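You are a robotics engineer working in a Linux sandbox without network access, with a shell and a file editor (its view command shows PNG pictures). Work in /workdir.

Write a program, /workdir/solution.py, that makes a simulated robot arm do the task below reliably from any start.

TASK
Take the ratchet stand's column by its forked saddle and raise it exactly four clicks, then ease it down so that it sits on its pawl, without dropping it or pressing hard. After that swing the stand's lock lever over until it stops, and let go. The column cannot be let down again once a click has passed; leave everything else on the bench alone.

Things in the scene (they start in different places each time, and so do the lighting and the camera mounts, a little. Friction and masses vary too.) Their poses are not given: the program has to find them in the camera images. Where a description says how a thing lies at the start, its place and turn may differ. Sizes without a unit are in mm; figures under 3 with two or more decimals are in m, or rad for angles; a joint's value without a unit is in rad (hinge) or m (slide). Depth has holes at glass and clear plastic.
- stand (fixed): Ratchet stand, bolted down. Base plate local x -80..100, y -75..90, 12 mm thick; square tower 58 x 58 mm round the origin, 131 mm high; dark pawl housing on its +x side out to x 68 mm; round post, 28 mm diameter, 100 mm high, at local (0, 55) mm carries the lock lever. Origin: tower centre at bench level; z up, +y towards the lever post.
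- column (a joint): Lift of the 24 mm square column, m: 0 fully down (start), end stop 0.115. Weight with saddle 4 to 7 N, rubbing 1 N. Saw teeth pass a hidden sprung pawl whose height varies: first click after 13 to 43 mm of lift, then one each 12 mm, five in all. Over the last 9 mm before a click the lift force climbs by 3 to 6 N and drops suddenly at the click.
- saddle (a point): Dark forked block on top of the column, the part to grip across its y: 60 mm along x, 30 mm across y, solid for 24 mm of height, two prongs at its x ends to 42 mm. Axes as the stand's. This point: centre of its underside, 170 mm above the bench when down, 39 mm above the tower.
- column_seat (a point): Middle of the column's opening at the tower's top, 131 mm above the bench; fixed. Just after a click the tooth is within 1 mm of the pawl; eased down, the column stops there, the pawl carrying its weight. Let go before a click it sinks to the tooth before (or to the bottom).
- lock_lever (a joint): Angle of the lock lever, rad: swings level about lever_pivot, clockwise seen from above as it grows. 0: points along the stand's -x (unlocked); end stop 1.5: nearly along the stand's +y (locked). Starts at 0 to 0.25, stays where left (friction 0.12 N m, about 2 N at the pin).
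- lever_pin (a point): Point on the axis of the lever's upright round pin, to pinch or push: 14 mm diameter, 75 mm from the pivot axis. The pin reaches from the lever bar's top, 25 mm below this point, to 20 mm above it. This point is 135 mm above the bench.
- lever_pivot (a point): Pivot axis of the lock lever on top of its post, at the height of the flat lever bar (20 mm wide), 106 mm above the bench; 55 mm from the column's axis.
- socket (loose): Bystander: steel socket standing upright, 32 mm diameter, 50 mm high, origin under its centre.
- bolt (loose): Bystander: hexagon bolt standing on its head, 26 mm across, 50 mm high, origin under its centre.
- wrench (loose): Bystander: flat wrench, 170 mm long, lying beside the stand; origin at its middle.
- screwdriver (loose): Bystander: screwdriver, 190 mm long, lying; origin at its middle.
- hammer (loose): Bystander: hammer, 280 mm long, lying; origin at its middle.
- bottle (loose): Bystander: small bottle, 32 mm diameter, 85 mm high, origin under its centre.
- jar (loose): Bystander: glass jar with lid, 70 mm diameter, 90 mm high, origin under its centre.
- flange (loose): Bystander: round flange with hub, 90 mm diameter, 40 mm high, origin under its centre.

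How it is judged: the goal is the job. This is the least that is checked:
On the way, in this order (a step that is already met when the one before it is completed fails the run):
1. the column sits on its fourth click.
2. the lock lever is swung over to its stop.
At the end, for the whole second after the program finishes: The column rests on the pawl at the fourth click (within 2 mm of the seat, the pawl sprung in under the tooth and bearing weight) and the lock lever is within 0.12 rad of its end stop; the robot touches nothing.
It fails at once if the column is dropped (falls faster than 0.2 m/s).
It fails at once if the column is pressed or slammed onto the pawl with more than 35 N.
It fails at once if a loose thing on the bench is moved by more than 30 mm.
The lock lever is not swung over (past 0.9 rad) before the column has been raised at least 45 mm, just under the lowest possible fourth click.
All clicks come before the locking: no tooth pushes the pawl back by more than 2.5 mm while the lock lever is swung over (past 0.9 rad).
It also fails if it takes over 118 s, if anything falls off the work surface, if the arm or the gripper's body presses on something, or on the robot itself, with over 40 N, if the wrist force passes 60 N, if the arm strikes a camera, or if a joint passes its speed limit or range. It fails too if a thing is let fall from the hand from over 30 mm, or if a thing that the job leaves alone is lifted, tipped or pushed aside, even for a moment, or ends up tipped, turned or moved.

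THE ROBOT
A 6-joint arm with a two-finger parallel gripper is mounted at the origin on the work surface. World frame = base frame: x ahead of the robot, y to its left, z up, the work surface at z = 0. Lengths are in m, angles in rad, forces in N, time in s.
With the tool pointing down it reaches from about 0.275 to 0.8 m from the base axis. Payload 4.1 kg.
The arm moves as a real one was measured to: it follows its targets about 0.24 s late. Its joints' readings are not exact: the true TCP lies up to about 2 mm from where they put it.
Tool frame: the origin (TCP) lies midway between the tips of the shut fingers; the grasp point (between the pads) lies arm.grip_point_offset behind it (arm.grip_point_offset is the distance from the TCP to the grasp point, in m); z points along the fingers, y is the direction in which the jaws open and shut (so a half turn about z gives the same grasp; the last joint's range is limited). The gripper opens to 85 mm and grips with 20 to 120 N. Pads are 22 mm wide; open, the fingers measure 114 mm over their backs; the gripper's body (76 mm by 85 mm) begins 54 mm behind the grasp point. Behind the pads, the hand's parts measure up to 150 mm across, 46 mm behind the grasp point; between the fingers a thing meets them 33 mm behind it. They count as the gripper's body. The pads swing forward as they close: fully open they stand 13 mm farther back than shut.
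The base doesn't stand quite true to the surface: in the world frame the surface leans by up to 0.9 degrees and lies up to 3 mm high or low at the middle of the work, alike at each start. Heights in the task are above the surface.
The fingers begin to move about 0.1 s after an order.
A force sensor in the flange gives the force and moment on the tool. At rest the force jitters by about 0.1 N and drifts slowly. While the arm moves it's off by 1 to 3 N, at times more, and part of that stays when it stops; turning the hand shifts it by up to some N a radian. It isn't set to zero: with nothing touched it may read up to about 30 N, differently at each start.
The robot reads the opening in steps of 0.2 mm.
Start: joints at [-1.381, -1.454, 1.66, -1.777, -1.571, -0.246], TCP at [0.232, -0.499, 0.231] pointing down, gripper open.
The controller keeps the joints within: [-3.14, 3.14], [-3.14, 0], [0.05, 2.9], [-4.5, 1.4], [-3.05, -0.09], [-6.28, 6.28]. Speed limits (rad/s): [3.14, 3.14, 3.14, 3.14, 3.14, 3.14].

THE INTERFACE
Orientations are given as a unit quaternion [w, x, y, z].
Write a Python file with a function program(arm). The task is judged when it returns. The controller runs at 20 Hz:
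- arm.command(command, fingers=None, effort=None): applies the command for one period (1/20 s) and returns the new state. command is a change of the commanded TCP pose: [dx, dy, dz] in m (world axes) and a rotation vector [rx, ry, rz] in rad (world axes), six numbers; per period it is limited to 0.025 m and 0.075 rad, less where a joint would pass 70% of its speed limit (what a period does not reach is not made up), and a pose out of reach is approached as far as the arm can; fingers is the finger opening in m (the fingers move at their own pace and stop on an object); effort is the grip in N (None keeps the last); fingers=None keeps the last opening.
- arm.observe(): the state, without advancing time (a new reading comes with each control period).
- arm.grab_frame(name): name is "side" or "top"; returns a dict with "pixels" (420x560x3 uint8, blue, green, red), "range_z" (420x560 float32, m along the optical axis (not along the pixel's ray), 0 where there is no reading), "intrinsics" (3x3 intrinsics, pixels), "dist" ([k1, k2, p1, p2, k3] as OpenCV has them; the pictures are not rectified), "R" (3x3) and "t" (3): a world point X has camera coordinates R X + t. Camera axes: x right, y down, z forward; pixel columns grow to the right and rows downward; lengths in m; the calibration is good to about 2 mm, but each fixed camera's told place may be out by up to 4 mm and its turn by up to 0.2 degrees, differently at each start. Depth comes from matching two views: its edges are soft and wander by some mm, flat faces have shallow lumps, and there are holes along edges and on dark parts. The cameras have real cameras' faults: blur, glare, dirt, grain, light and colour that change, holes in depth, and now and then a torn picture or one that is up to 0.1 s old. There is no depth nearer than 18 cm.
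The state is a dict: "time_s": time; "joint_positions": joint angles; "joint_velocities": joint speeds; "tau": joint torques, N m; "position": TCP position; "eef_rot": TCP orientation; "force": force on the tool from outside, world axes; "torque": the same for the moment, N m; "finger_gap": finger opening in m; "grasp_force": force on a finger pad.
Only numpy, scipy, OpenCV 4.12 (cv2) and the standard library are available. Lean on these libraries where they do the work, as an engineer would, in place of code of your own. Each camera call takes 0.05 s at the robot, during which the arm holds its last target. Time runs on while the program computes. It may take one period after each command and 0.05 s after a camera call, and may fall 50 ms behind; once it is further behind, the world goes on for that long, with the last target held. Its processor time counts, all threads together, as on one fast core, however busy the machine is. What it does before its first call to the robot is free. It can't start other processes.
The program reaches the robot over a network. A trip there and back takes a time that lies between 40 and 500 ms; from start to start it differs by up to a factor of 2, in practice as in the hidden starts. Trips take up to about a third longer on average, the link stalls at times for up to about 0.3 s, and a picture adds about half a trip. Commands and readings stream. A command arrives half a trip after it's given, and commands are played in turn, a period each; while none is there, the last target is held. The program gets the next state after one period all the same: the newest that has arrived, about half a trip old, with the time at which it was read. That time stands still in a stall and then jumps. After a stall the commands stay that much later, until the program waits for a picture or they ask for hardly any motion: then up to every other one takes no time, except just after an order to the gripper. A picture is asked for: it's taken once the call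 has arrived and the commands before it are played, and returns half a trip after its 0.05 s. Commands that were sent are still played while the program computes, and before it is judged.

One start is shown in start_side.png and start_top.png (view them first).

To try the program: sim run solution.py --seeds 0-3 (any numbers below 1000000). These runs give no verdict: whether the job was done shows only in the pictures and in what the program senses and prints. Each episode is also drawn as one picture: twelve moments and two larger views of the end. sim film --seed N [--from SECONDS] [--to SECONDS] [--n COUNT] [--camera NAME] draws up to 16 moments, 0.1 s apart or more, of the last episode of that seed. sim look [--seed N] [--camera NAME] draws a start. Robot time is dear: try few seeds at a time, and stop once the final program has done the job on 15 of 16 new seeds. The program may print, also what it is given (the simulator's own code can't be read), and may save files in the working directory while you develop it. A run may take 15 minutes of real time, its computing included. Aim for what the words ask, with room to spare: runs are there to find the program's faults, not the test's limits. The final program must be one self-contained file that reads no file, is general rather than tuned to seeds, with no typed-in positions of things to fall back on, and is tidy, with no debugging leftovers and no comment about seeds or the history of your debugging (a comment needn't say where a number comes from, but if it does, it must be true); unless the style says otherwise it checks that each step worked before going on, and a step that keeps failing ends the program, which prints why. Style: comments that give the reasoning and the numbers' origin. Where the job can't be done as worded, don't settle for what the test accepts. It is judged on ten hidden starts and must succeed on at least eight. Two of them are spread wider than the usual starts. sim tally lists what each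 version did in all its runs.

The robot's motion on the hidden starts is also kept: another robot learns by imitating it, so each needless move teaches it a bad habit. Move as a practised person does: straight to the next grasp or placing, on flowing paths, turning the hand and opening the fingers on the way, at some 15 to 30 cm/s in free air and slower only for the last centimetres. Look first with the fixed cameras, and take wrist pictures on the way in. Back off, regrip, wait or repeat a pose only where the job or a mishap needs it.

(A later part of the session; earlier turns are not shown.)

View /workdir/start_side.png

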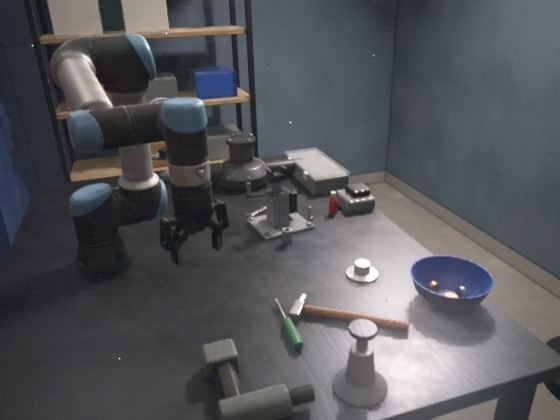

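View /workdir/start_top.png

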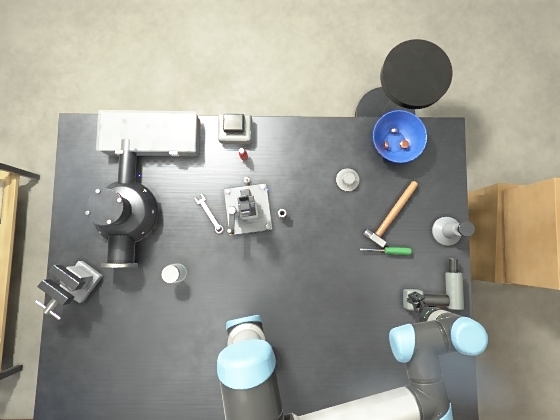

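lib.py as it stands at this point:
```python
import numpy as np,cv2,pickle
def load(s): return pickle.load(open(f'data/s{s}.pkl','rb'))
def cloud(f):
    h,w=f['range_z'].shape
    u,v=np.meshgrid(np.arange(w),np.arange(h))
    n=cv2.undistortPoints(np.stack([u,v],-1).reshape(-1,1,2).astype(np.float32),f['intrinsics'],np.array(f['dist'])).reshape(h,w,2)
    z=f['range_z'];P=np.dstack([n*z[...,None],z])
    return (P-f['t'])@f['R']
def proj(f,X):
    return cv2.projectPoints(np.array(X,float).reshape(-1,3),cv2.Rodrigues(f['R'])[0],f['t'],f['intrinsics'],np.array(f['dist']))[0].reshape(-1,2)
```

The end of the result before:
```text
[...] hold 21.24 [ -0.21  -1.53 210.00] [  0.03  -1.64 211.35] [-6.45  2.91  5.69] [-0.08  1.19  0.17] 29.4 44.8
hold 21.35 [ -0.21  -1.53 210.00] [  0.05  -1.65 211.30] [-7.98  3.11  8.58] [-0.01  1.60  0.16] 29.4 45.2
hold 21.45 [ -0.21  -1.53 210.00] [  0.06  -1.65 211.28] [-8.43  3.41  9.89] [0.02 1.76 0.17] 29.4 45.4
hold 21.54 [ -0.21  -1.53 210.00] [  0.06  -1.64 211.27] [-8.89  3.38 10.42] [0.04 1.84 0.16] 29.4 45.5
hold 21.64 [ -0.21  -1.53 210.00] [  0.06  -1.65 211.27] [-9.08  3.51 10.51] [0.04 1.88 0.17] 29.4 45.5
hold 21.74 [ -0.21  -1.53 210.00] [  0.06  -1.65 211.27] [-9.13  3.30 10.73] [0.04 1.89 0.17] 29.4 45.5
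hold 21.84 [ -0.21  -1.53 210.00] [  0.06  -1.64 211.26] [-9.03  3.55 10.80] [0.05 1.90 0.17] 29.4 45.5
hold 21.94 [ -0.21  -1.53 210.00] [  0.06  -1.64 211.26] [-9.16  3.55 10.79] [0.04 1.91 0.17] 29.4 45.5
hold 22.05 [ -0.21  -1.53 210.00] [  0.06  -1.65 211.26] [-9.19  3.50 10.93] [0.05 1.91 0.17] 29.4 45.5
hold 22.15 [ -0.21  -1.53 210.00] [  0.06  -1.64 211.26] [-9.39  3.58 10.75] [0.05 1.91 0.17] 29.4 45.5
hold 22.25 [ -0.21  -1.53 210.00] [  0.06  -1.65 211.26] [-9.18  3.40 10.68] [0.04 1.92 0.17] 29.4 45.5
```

```bash
cd /workdir; cat > solution.py <<'E'
"""Raise the ratchet stand's column four clicks, seat it, and swing the lock lever over.

1. Fit a solid model of the stand to the depth pictures of both fixed cameras.
2. Grip the saddle from above, centring the hand on it by touch.
3. Lift, matching the saw-tooth in the lift force to find the clicks; ease down on the fourth.
4. Straddle the lever's pin and sweep it round until the stop is felt.

The arm is stiff and its readings trail its commands by about half a second, so stopping
on force alone would press hard. Near a contact the command is therefore only allowed a
short lead over the measured position, which bounds the force whatever the link does.

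Units are m, rad, N and s. "Local" means the stand's frame as the task defines it.
"""
from collections import namedtuple

import cv2
import numpy as np
from scipy import ndimage
from scipy.spatial.transform import Rotation

PERIOD = 0.05
X, Y, Z = np.eye(3)

# ---- The stand. Sizes are the task's unless marked as read off the depth pictures.
# Boxes are x0, x1, y0, y1, z0, z1; round parts are boxes of the same cross-section.
STAND_BOXES = np.array([
    [-80, 100, -75, 90, 0, 12],         # base plate
    [-29, 29, -29, 29, 0, 131],         # tower
    [29, 36, -29, 29, 45, 131],         # shoulder of the pawl housing (from depth)
    [29, 68, -17, 17, 45, 120],         # pawl housing (width and height from depth)
    [-12, 12, -12, 12, 131, 170],       # column
    [-30, 30, -15, 15, 170, 194],       # saddle
    [-30, -22, -15, 15, 194, 212],      # prongs (thickness from depth)
    [22, 30, -15, 15, 194, 212]]) / 1000
LEVER_BOXES = np.array([                # about the pivot, at lever angle 0
    [-12.4, 12.4, -12.4, 12.4, 12, 114],    # post and hub
    [-84, 0, -10, 10, 102, 110],            # bar
    [-6, 6, -24, 0, 102, 110],              # lug (from depth)
    [-81.2, -68.8, -6.2, 6.2, 110, 155]]) / 1000    # pin
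PIVOT = np.array([0.0, 0.055, 0.0])
PIN_ARM, PIN_RADIUS = 0.075, 0.007
LEVER_START, LEVER_STOP = (0.0, 0.25), 1.5
SADDLE_WIDTH = 0.030
FIRST_CLICK = (0.013, 0.043)
PITCH, RAMP, CLICKS = 0.012, 0.009, 4

# ---- The hand. Heights are of the fingertips (TCP) above the bench.
HOVER_HEIGHT = 0.250    # 38 mm over the prongs
GRIP_HEIGHT = 0.172     # pads cover the saddle's solid part; the palm clears the prongs by 12 mm
PIN_HEIGHT = 0.128      # 18 mm over the lever bar, 27 mm of pad beside the pin
SADDLE_OPENING = 0.056  # 13 mm a side; the cameras place the stand to within about 6 mm
PIN_OPENING = 0.040     # 13 mm a side again
SOFT_GRIP = 20.0        # the least there is, for as long as only one pad may be touching
FIRM_GRIP = 45.0        # the lift takes at most 7 + 1 + 6 = 14 N
BUMP_FORCE = 20.0       # far above the few N by which the sensor errs in motion


class Failure(Exception):
    """A step did not work; the message says why."""


def rot_z(angle):
    return Rotation.from_rotvec(angle * Z).as_matrix()


def pin_position(angle):
    """Local position of the lever's pin at bench level; the angle grows clockwise."""
    return PIVOT + rot_z(-angle) @ (-PIN_ARM * X)


# =============================== Finding the stand ===============================

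class Stand:
    """Pose of the stand on a bench plane z = plane . (x, y, 1), and its lever angle."""

    def __init__(self, plane, x, y, yaw, lever):
        # The bench leans by under a degree, so its slopes serve as rotation angles.
        self.axes = Rotation.from_rotvec([plane[1], -plane[0], 0]).as_matrix() @ rot_z(yaw)
        self.origin = np.array([x, y, plane @ [x, y, 1]])
        self.lever = lever

    def world(self, local):
        return self.origin + np.asarray(local) @ self.axes.T

    def local(self, world):
        return (world - self.origin) @ self.axes


class View:
    """One camera's depth as world points, and the bench plane as that camera sees it."""

    def __init__(self, frames):
        self.frame = frame = frames[0]
        # The median over the frames drops a torn picture and fills passing holes.
        stack = np.ma.masked_less_equal([f["range_z"] for f in frames], 0)
        self.depth = np.ma.median(stack, axis=0).filled(0)
        self.valid = self.depth > 0
        rows, cols = self.depth.shape
        pixels = np.dstack(np.meshgrid(np.arange(cols), np.arange(rows))).astype(np.float32)
        flat = cv2.undistortPoints(pixels.reshape(-1, 1, 2), frame["intrinsics"],
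                                   np.asarray(frame["dist"], float))
        self.rays = np.dstack([flat.reshape(rows, cols, 2), np.ones((rows, cols))]) @ frame["R"]
        self.eye = -frame["R"].T @ frame["t"]
        self.points = (self.eye + self.rays * self.depth[..., None])[self.valid]
        self.plane = self._bench_plane()

    def _bench_plane(self):
        p = self.points[::7]
        reach = np.hypot(p[:, 0], p[:, 1])
        p = p[(abs(p[:, 2]) < 0.025) & (reach > 0.2) & (reach < 0.8) & (p[:, 0] > 0)]
        if len(p) < 200:
            raise Failure("a camera gives no depth on the bench")
        design = np.c_[p[:, :2], np.ones(len(p))]
        keep = np.ones(len(p), bool)
        for band in (0.010, 0.006, 0.005, 0.005):   # narrowing band sheds the flat tools
            plane = np.linalg.lstsq(design[keep], p[keep, 2], rcond=None)[0]
            keep = abs(design @ plane - p[:, 2]) < band
        return plane

    def window(self, world_points):
        """The part of the picture that holds the given points."""
        f = self.frame
        uv = cv2.projectPoints(world_points, cv2.Rodrigues(f["R"])[0], f["t"], f["intrinsics"],
                               np.asarray(f["dist"], float))[0][:, 0]
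        (u0, v0), (u1, v1) = np.maximum([uv.min(0), uv.max(0)], 0).astype(int)
        return np.s_[v0:v1, u0:u1]


def cast_rays(eye, rays, lever):
    """Ray parameter at which each local ray (3 x n) first meets the stand or the bench."""
    hit = (-eye[2] / rays[2]).astype(np.float32)
    unturn = rot_z(lever)
    for boxes, e, d in ((STAND_BOXES, eye, rays),
                        (LEVER_BOXES, unturn @ (eye - PIVOT), unturn @ rays)):
        inverse = (1 / np.where(d == 0, 1e-9, d)).astype(np.float32)
        for box in boxes:
            low, high = ((box[i::2] - e).astype(np.float32)[:, None] * inverse for i in (0, 1))
            enter, leave = np.minimum(low, high).max(0), np.maximum(low, high).min(0)
            hit = np.where(enter < leave, np.minimum(hit, enter), hit)
    return hit


def search_stand(view):
    """Rough (x, y, yaw, lever): match the stand's height map over the arm's whole reach."""
    cell, half = 0.004, 22      # a cell is about a pixel; the template spans the base plate
    corner, shape = np.array([0.0, -0.85]), (215, 425)
    p = view.points
    index = np.round((p[:, :2] - corner) / cell).astype(int)
    inside = ((index >= 0) & (index < shape)).all(1)
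    height = np.clip(p[:, 2] - p[:, :2] @ view.plane[:2] - view.plane[2], 0, 0.3)
    heights = np.full(shape, -1, np.float32)
    np.maximum.at(heights, tuple(index[inside].T), height[inside].astype(np.float32))
    nearest = ndimage.distance_transform_edt(heights < 0, return_distances=False,
                                             return_indices=True)
    heights = heights[tuple(nearest)]

    lever, eye = np.mean(LEVER_START), 50 * Z       # from so far up the view is a plan
    grid = np.mgrid[-half:half + 1, -half:half + 1].reshape(2, -1) * cell
    rays = np.vstack([grid, np.full(grid.shape[1], -eye[2])])
    matches = []
    for yaw in np.arange(-np.pi, np.pi, 0.1):
        template = eye[2] * (1 - cast_rays(eye, rot_z(-yaw) @ rays, lever))
        template = template.reshape(2 * half + 1, -1).astype(np.float32)
        cost, _, (j, i), _ = cv2.minMaxLoc(cv2.matchTemplate(heights, template, cv2.TM_SQDIFF))
        matches.append((cost, *(corner + (np.array([i, j]) + half) * cell), yaw, lever))
    return np.array(min(matches)[1:])


def fit_stand(view, guess, blur):
    """Refine (x, y, yaw, lever) until rendered depth matches the seen depth.

    Returns the fit and the share of the stand's pixels that agree with it.
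    blur is the softness of this camera's depth edges, in pixels.
    """
    stand = Stand(view.plane, *guess)
    hull = [[x, y, z] for x in (-0.1, 0.11) for y in (-0.085, 0.1) for z in (0, 0.215)]
    window = view.window(stand.world(hull))
    # Depth is cut off just behind the stand, so that the clutter there does not count.
    far = (view.frame["R"] @ stand.origin + view.frame["t"])[2] + 0.09
    seen, valid = np.minimum(view.depth[window], far), view.valid[window]
    if valid.sum() < 500:
        return guess, 0.0
    fine = cv2.resize(view.rays[window], None, fx=2, fy=2)
    rays = fine.reshape(-1, 3).T

    def render(pose):
        s = Stand(view.plane, *pose)
        depth = cast_rays(s.local(view.eye), s.axes.T @ rays, s.lever).reshape(fine.shape[:2])
        depth = cv2.GaussianBlur(depth, (0, 0), 2 * blur)
        return np.minimum(cv2.resize(depth, seen.shape[::-1], interpolation=cv2.INTER_AREA), far)

    # Reweighted Gauss-Newton, as the weights depend on the rendering: edges wander and
    # count for less. Each difference step moves the outline by about half a pixel.
    pose, steps = np.array(guess), np.array([0.0015, 0.0015, 0.02, 0.03])
    for _ in range(10):
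        model = render(pose)
        jacobian = np.stack([(render(pose + d) - render(pose - d))[valid] / 2
                             for d in np.diag(steps)], axis=1)
        sigma = 0.003 + 0.4 * np.hypot(*np.gradient(model))[valid]
        misfit = (seen - model)[valid] / sigma
        weight = 1 / (1 + (misfit / 2) ** 2)
        jacobian /= sigma[:, None]
        move = np.linalg.solve(jacobian.T @ (jacobian * weight[:, None]) + np.eye(4),
                               jacobian.T @ (weight * misfit))
        pose += move * steps
        if abs(move).max() < 0.1:
            break
    above_plate = (view.eye[2] + view.rays[window][..., 2] * model)[valid] > 0.04
    on_stand = above_plate & (model[valid] < far)
    return pose, np.sum(on_stand & (abs(misfit) < 2.5)) / max(on_stand.sum(), 100)


def find_stand(arm):
    """Look with both fixed cameras; look again if the model does not match."""
    for _ in range(3):
        top, side = (View([arm.grab_frame(name) for _ in range(3)]) for name in ("top", "side"))
        pose, agreement = fit_stand(top, search_stand(top), blur=0.7)
        if agreement < 0.7:
            continue
        # Each camera's mount is out by some mm, independently, so place and bench plane are
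        # averaged. The angles are far plainer from above and are kept.
        side_pose, side_agreement = fit_stand(side, pose, blur=1.0)
        if side_agreement > 0.6 and np.linalg.norm((side_pose - pose)[:2]) < 0.02:
            pose[:2] = (pose[:2] + side_pose[:2]) / 2
        return Stand((top.plane + side.plane) / 2, *pose[:3], np.clip(pose[3], *LEVER_START))
    raise Failure("the stand was not recognised in the depth pictures")


# ================================ Moving the hand ================================

def glide(distance, speed, ramp):
    """Shares of the way, one per period: cruise at `speed` between smooth ramps of `ramp` s."""
    cruise = np.ones(max(int(np.ceil(distance / speed / PERIOD)), 1))
    rate = np.convolve(cruise, np.hanning(round(ramp / PERIOD) + 2)[1:-1])
    return np.cumsum(rate) / rate.sum()


# A straight piece of a path. It sets off `overlap` s before the piece before it ends, which
# rounds the corner between them. `turn` is a world rotation vector spread over the piece.
Leg = namedtuple("Leg", "goal speed ramp overlap turn", defaults=(0.0, np.zeros(3)))


class Hand:
    """The commanded pose and the latest readings, with positions and forces in local axes."""

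    TURN_RATE = 1.2     # rad/s; the controller would cut a command off at 1.5

    def __init__(self, arm):
        self.arm = arm
        self.state = arm.observe()
        self.world_target = np.array(self.state["position"])
        self.rotation = Rotation.from_quat(np.roll(self.state["eef_rot"], -1))
        self.stand = None
        self.recent_forces = [self.state["force"]]
        self.tare()

    @property
    def target(self):
        return self.stand.local(self.world_target)

    @property
    def position(self):
        return self.stand.local(self.state["position"])

    @property
    def force(self):
        return (self.state["force"] - self.zero_force) @ self.stand.axes

    @property
    def gap(self):
        return self.state["finger_gap"]

    def tare(self):
        self.zero_force = np.mean(self.recent_forces, axis=0)

    def step(self, target=None, rotation=None, fingers=None, effort=None):
        """Command one period; what is left out stays as it is."""
        goal = self.world_target if target is None else self.stand.world(target)
        rotation = self.rotation if rotation is None else rotation
        change = np.r_[goal - self.world_target, (rotation * self.rotation.inv()).as_rotvec()]
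        self.state = self.arm.command(change, fingers, effort)
        self.world_target, self.rotation = goal, rotation
        self.recent_forces = self.recent_forces[-4:] + [self.state["force"]]

    def check_bump(self):
        if np.linalg.norm(self.force) > BUMP_FORCE:
            # The command has run on ahead: take it back to where the hand is.
            for _ in range(10):
                self.step(self.target + np.clip(self.position - self.target, -0.012, 0.012))
            raise Failure("the hand ran into something")

    def travel(self, *legs, guarded=True):
        """Follow the legs as one flowing path."""
        start, start_rotation = self.target, self.rotation
        pieces, corner, end = [], start, 0
        for leg in legs:
            shift = leg.goal - corner
            length = max(np.linalg.norm(shift),
                         np.linalg.norm(leg.turn) / self.TURN_RATE * leg.speed)
            shares = glide(length, leg.speed, leg.ramp)
            first = max(end - round(leg.overlap / PERIOD), 0)
            pieces.append((first, shares, np.r_[shift, leg.turn]))
            corner, end = leg.goal, first + len(shares)
        for i in range(max(first + len(shares) for first, shares, _ in pieces)):
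            done = sum(shares[min(i - first, len(shares) - 1)] * change
                       for first, shares, change in pieces if i >= first)
            self.step(start + done[:3], Rotation.from_rotvec(done[3:]) * start_rotation)
            if guarded:
                self.check_bump()

    def arrive(self, tolerance):
        """Let the lagging arm come within `tolerance` of its command."""
        for _ in range(60):
            if np.linalg.norm(self.position - self.target) < tolerance:
                return
            self.step()
            self.check_bump()
        raise Failure("the arm did not reach its target")

    def creep(self, direction, speed, lead):
        """One period along `direction`, at most `lead` ahead of the measured position."""
        room = lead - (self.target - self.position) @ direction
        self.step(self.target + np.clip(room, 0, speed * PERIOD) * direction)


# ================================== The column ==================================

def reach_saddle(hand):
    """Fly over the stand and down round the saddle, jaws across its y."""
    stand = hand.stand
    # Of the two equal grasps take the one that turns the wrist least, given the base's swing.
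    swing = (np.arctan2(stand.origin[1], stand.origin[0])
             - np.arctan2(hand.world_target[1], hand.world_target[0]))
    carried = Rotation.from_rotvec(swing * Z) * hand.rotation
    grasp = min((Rotation.from_matrix(stand.axes @ np.diag([s, -s, -1])) for s in (1, -1)),
                key=lambda r: (r * carried.inv()).magnitude())
    hand.step(fingers=SADDLE_OPENING, effort=SOFT_GRIP)
    hand.travel(Leg(HOVER_HEIGHT * Z, 0.28, 0.6, turn=(grasp * hand.rotation.inv()).as_rotvec()),
                Leg(GRIP_HEIGHT * Z, 0.14, 0.5, overlap=0.5))
    hand.arrive(0.002)


def grip_saddle(hand):
    """Close on the saddle, moving the hand over to its middle as soon as one pad touches."""
    finger_lead = 0.005     # 2.5 mm a pad at the 8 N/mm measured sideways: 20 N at the most
    unseen_give = 35e3      # N/m; measured give of the hand that the joints do not show
    hand.tare()
    opening, middle, effort = SADDLE_WIDTH + 0.014, hand.target[1], SOFT_GRIP
    for _ in range(120):
        side, slack = hand.force[1], hand.gap - SADDLE_WIDTH
        if slack < -0.004:
            raise Failure("the fingers closed past the saddle's width")
        gripped = slack < 0.002 and hand.state["grasp_force"] > 0.7 * SOFT_GRIP
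        if gripped and effort == FIRM_GRIP and abs(side) < 4:
            # The saddle's middle is local y = 0: correct the cameras' estimate for the lever.
            hand.stand.origin = hand.stand.world(hand.position[1] * Y)
            return
        if abs(side) > 2:
            middle = hand.position[1] + side / unseen_give + np.sign(side) * max(slack, 0) / 2
        if gripped:
            opening, effort = 0.0, FIRM_GRIP
        elif abs(side) < 8:
            opening = min(opening, max(opening - 0.001, hand.gap - finger_lead))
        shift = np.clip(middle - hand.target[1], -0.001, 0.001)
        hand.step(hand.target + shift * Y, fingers=opening, effort=effort)
    raise Failure("the grip on the saddle did not settle")


def take_saddle(arm, hand):
    """Find and grip the saddle; after a miss, clear the cameras' view and try once more."""
    home, home_rotation = hand.world_target, hand.rotation
    for last_try in (False, True):
        hand.stand = find_stand(arm)
        try:
            reach_saddle(hand)
            return grip_saddle(hand)
        except Failure as failure:
            hand.step(fingers=SADDLE_OPENING)
            legs = [Leg(hand.target * [1, 1, 0] + HOVER_HEIGHT * Z, 0.14, 0.5)]
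            if last_try:
                hand.travel(*legs, guarded=False)
                raise
            print(f"Trying again: {failure}.")
            turn = (home_rotation * hand.rotation.inv()).as_rotvec()
            hand.travel(*legs, Leg(hand.stand.local(home), 0.28, 0.6, 0.3, turn), guarded=False)
            hand.arrive(0.002)
            hand.tare()


# first: lift at the first click; base: load between the teeth; rise: load that a tooth adds.
Teeth = namedtuple("Teeth", "first base rise")


def match_teeth(lifts, loads):
    """Fit the ratchet's saw-tooth to the load so far; None until a click is plainly past.

    Fitting the whole record, rather than counting drops, bridges the readings lost in a stall.
    """
    lifts, loads = np.array(lifts), np.array(loads)
    if len(lifts) < 10:
        return None
    firsts = np.arange(FIRST_CLICK[0] - 0.003, FIRST_CLICK[1] + 0.003, 0.0001)
    ahead = firsts[:, None] - lifts
    ahead = np.where(ahead > 0, ahead, ahead % PITCH)       # to the next click
    # As measured: meeting a tooth adds 55% of its load at once and the rest along the ramp,
    # and both the onset and the drop take about a millimetre.
    shape = np.interp(ahead, [0, 0.0005, RAMP - 0.001, RAMP, PITCH - 0.0005, PITCH],
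                      [0.5, 1, 0.55, 0, 0, 0.5])
    shape[firsts[:, None] - lifts > RAMP] = 0
    centred = shape - shape.mean(1, keepdims=True)
    power = (centred ** 2).sum(1) + 1e-6
    rises = np.maximum(centred @ loads / power, 0)
    best = np.argmax(rises ** 2 * power)        # the least squared error
    # A tooth adds 3 N or more; half of that is still well clear of the noise.
    if rises[best] < 1.5 or lifts.max() < firsts[best] + 0.002:
        return None
    return Teeth(firsts[best], loads.mean() - rises[best] * shape[best].mean(), rises[best])


def last_click(teeth):
    return teeth.first + (CLICKS - 1) * PITCH


def raise_column(hand, bottom):
    """Lift in one stroke to just past the fourth click, and return the teeth as felt."""
    speed = 0.018       # a reading each 0.9 mm: three in the 3 mm lull after a click
    overrun = 0.0025    # surely past the click, yet 9 mm short of the fifth
    lifts, loads, teeth, rate, read_at = [], [], None, 0.0, None
    for _ in range(300):
        lift, load = hand.position[2] - bottom, -hand.force[2]
        if load > 30:
            raise Failure("the column is jammed")
        # The first 2 mm only take up the weight.
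        if hand.state["time_s"] != read_at and lift > 0.002:
            read_at = hand.state["time_s"]
            lifts.append(lift)
            loads.append(load)
            teeth = match_teeth(lifts, loads)
        if teeth is None:
            if lift > FIRST_CLICK[1] + 0.008:
                raise Failure("no click was felt")
            goal = lift + 2 * PITCH     # the fourth click is at least this far off
        elif lift > last_click(teeth) + 0.001:
            return teeth
        else:
            goal = last_click(teeth) + overrun
        remaining = max(goal - (hand.target[2] - bottom), 0)
        rate = min(speed, rate + speed / 4, remaining / 0.15)       # soft start and stop
        hand.step(hand.target + rate * PERIOD * Z)
    raise Failure("the column did not reach its fourth click")


def ease_down(hand, seated_load):
    """Lower until the load on the hand falls below `seated_load`: the stand bears the column."""
    # At the 15 N/mm measured vertically, this lead cannot press with more than about 8 N.
    for _ in range(900):
        if -hand.force[2] < seated_load:
            return
        hand.creep(-Z, speed=0.004, lead=0.0005)
    raise Failure("the column did not come to rest")


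def set_column(hand):
    """Leave the column on its fourth click, with the hand open round the saddle."""
    bottom = hand.position[2]
    try:
        teeth = raise_column(hand, bottom)
        # Going down, the 1 N of rubbing changes sides and takes 2 N off the load, so only a
        # clearly larger fall is the pawl's doing.
        seated_load = min(1.0, teeth.base - 4.5)
        for _ in range(2):
            ease_down(hand, seated_load)
            # It stops at the fourth click only if the pawl has sprung in under that tooth.
            if abs(hand.position[2] - bottom - last_click(teeth)) < 0.003:
                return
            top = hand.target * [1, 1, 0] + (bottom + last_click(teeth) + 0.005) * Z
            hand.travel(Leg(top, 0.018, 0.2), guarded=False)
            hand.arrive(0.0015)
        raise Failure("the column does not stay on its fourth click")
    except Failure:
        ease_down(hand, seated_load=0.0)        # never let go of a hanging column
        raise
    finally:
        hand.step(fingers=SADDLE_OPENING)


# =================================== The lever ===================================

# Clockwise turn of the hand from the saddle grasp, at the start and end of the sweep. The
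# jaws roughly follow the pin's path; the start is turned so that the gripper's body passes
# the raised saddle with about 18 mm to spare.
SWEEP_TURNS = (0.35, 1.35)


def reach_pin(hand):
    """Slide off the saddle's -x end and come down with a finger on each side of the pin."""
    for _ in range(40):
        if hand.gap > SADDLE_WIDTH + 0.002:
            break
        hand.step()
    else:
        raise Failure("the fingers did not let go of the saddle")
    pin, clear = pin_position(hand.stand.lever), hand.target[2] + 0.006
    hand.travel(Leg(np.array([pin[0], 0, clear]), 0.18, 0.4),
                Leg(pin + clear * Z, 0.18, 0.4, 0.35, -SWEEP_TURNS[0] * hand.stand.axes[:, 2]),
                Leg(pin + PIN_HEIGHT * Z, 0.18, 0.5, 0.45))


def swing_lever(hand):
    """Push the pin round its arc with the trailing pad, and feel for the stop.

    Pushed and not pinched, the pin is free to slide on the pad, so an error in the pivot's
    place puts no load on the lever.
    """
    margin = 0.006      # the sweep ends this far before the stop: the cameras' worst error
    start, end = hand.stand.lever, LEVER_STOP - margin / PIN_ARM
    slack = PIN_OPENING / 2 - PIN_RADIUS
    start_rotation, up = hand.rotation, hand.stand.axes[:, 2]
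    for share in glide(PIN_ARM * (end - start), 0.09, 0.5):
        turn = share * (SWEEP_TURNS[1] - SWEEP_TURNS[0])
        push = rot_z(-SWEEP_TURNS[0] - turn) @ Y
        pin = pin_position(start + share * (end - start))
        hand.step(pin + share * slack * push + PIN_HEIGHT * Z,
                  Rotation.from_rotvec(-turn * up) * start_rotation, fingers=PIN_OPENING)
        hand.check_bump()
    # The readings are still from mid-sweep, so this zero takes in the lever's friction and
    # most of what turning the hand does to the sensor.
    hand.tare()
    expected = hand.target @ push + margin
    for _ in range(300):
        beyond = hand.position @ push - expected
        if -hand.force @ push > 6:
            if beyond < -0.010:
                raise Failure("the lever stuck short of its stop")
            return push
        if beyond > 0.012:
            break
        hand.creep(push, speed=0.006, lead=0.0015)
    raise Failure("the lever's stop was not felt")


def lock_lever(hand):
    reach_pin(hand)
    try:
        swing_lever(hand)
    finally:
        # Opening takes the pad off the pin before the slower arm starts to rise.
        hand.step(fingers=PIN_OPENING + 0.016)
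        hand.travel(Leg(hand.target + 0.07 * Z, 0.16, 0.5), guarded=False)
    hand.arrive(0.01)


def program(arm):
    hand = Hand(arm)
    try:
        take_saddle(arm, hand)
        set_column(hand)
        lock_lever(hand)
    except Failure as failure:
        print(f"Stopped: {failure}.")
    else:
        print("Done: the column sits on its fourth click and the lever is at its stop.")
E
cat > t.py <<'E'
from lib import *
import solution as S, time
np.set_printoptions(precision=2,suppress=True,linewidth=170)
U=np.array([1000,1000,57.3,57.3])
for s in range(12):
    fr=load(s); t=time.process_time()
    vs=[S.View([f for k,f in fr if k==n][:3]) for n in('top','side')]
    g=S.search_stand(vs[0]); t1=time.process_time()-t
    q0,a0=S.fit_stand(vs[0],g,.7); q1,a1=S.fit_stand(vs[1],q0,1.); t=time.process_time()-t
    one=np.array([S.fit_stand(S.View([f]),g,.7)[0]-q0 for k,f in fr if k=='top'])
    bad=[round(S.fit_stand(vs[0],g+[0,0,d,0],.7)[1],2) for d in (1.57,3.14)]
    print(s,q0*U,(g-q0)*U,(q1-q0)*U,round(a0,2),round(a1,2),bad,abs(one).max(0)*U,round(t1,2),round(t,2))
E
OMP_NUM_THREADS=1 python3 t.py
cat > wrap.py <<'E'
src=open('solution.py').read()
src+='''
import pickle,sys,os
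_LOG=[];_step=Hand.step;_prog=program
def _s(self,*a,**k):
    _step(self,*a,**k); f=sys._getframe(1); names=[]
    while f and f.f_code.co_name!='program': names.append(f.f_code.co_name); f=f.f_back
    s=self.state
    _LOG.append(('/'.join(names[:2][::-1]),s['time_s'],self.target,self.position,self.force,s['torque']@self.stand.axes,s['finger_gap'],s['grasp_force'])); _LOG_H[:]=[self]
_LOG_H=[]
Hand.step=_s
_rc=raise_column
def raise_column(h,b):
    t=_rc(h,b); print(t,b); return t
_fs=find_stand
def find_stand(arm):
    s=_fs(arm); _O[:]=[s.origin.copy()]; print(s.origin.round(4),np.degrees(np.arctan2(s.axes[1,0],s.axes[0,0])).round(1),round(s.lever,3)); INJECT; return s
_O=[]
def program(arm):
    try: _prog(arm)
    finally:
        n='logs/%d_%d.pkl'%(_O[0][0]*1e4,_O[0][1]*1e4); pickle.dump(_LOG,open(n,'wb')); print(n,'ycorr',((_LOG_H[0].stand.origin-_O[0])@_LOG_H[0].stand.axes*1000).round(1))
'''
import sys
open('dbg.py','w').write(src.replace('INJECT',sys.argv[1] if len(sys.argv)>1 else 'pass'))
E
mkdir -p logs
```

```text
0 [ 518.54 -146.87  -16.65    8.97] [-2.54  0.87 -2.92 -1.81] [-4.62  0.96  0.22 -1.07] 1.0 0.97 [np.float64(0.35), np.float64(0.48)] [0.37 0.38 1.05 2.19] 1.6 1.99
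1 [616.73 126.37  17.34   7.03] [-0.73 -0.37 -2.54  0.14] [  3.25 -12.53   0.89   1.4 ] 0.99 0.96 [np.float64(0.45), np.float64(0.49)] [0.62 0.48 0.51 1.38] 1.05 1.43
2 [ 680.75 -107.     -7.51    5.22] [-0.75  1.   -0.6   1.94] [-3.03  3.95 -0.51  0.29] 0.97 0.98 [np.float64(0.45), np.float64(0.48)] [0.75 0.45 0.48 0.81] 0.97 1.22
3 [ 529.93 -143.43  -36.85   10.5 ] [-1.93  1.43 -5.64 -3.33] [ 2.47  5.24 -1.18 -2.35] 0.99 0.98 [np.float64(0.35), np.float64(0.49)] [0.54 0.33 0.47 1.61] 0.51 1.05
4 [ 682.54 -104.82   14.84    8.03] [-2.54 -1.18 -0.04 -0.87] [-1.42 -0.75  0.93  4.48] 0.99 0.98 [np.float64(0.39), np.float64(0.49)] [0.83 0.34 0.41 1.18] 1.29 1.75
5 [593.54 109.51   0.62   3.12] [-1.54  0.49  2.73  4.04] [-0.14  3.48 -0.82 -0.49] 0.97 0.97 [np.float64(0.47), np.float64(0.48)] [0.44 0.07 0.2  0.51] 0.88 1.41
6 [649.49 -49.77  21.42  10.87] [-1.49 -0.23 -6.62 -3.7 ] [ 3.31  2.32 -0.48 -2.44] 1.0 0.96 [np.float64(0.38), np.float64(0.48)] [0.12 0.61 0.37 1.26] 1.23 1.67
7 [610.66 -66.21 -30.44  11.24] [ 1.34  4.21 -0.6  -4.08] [-2.9   3.2   0.09  1.81] 0.99 0.97 [np.float64(0.42), np.float64(0.47)] [0.49 0.5  0.58 1.33] 0.49 0.92
8 [553.81  57.21  20.18   1.47] [-1.81  0.79  0.36  5.69] [-0.18 -1.84 -1.36 -0.38] 0.98 0.98 [np.float64(0.41), np.float64(0.5)] [0.61 0.38 0.45 1.  ] 1.38 1.91
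9 [ 510.27 -111.89   -8.49    3.02] [-2.27 -2.11  0.38  4.14] [-9.22  2.46  0.56  3.45] 0.99 0.96 [np.float64(0.34), np.float64(0.48)] [0.4  0.26 0.34 1.06] 0.55 1.03
10 [555.5   -1.66   5.85   4.65] [ 0.5  -0.34 -2.5   2.51] [-1.87  5.36  0.06 -0.71] 0.99 0.97 [np.float64(0.38), np.float64(0.44)] [0.36 0.33 0.16 1.29] 0.89 1.23
11 [ 575.46 -156.23  -57.81   13.53] [ 4.54  2.23 -1.87 -6.37] [ 5.22  0.39  0.05 -0.75] 0.98 0.99 [np.float64(0.43), np.float64(0.48)] [0.38 0.67 0.59 0.98] 0.48 0.93
```

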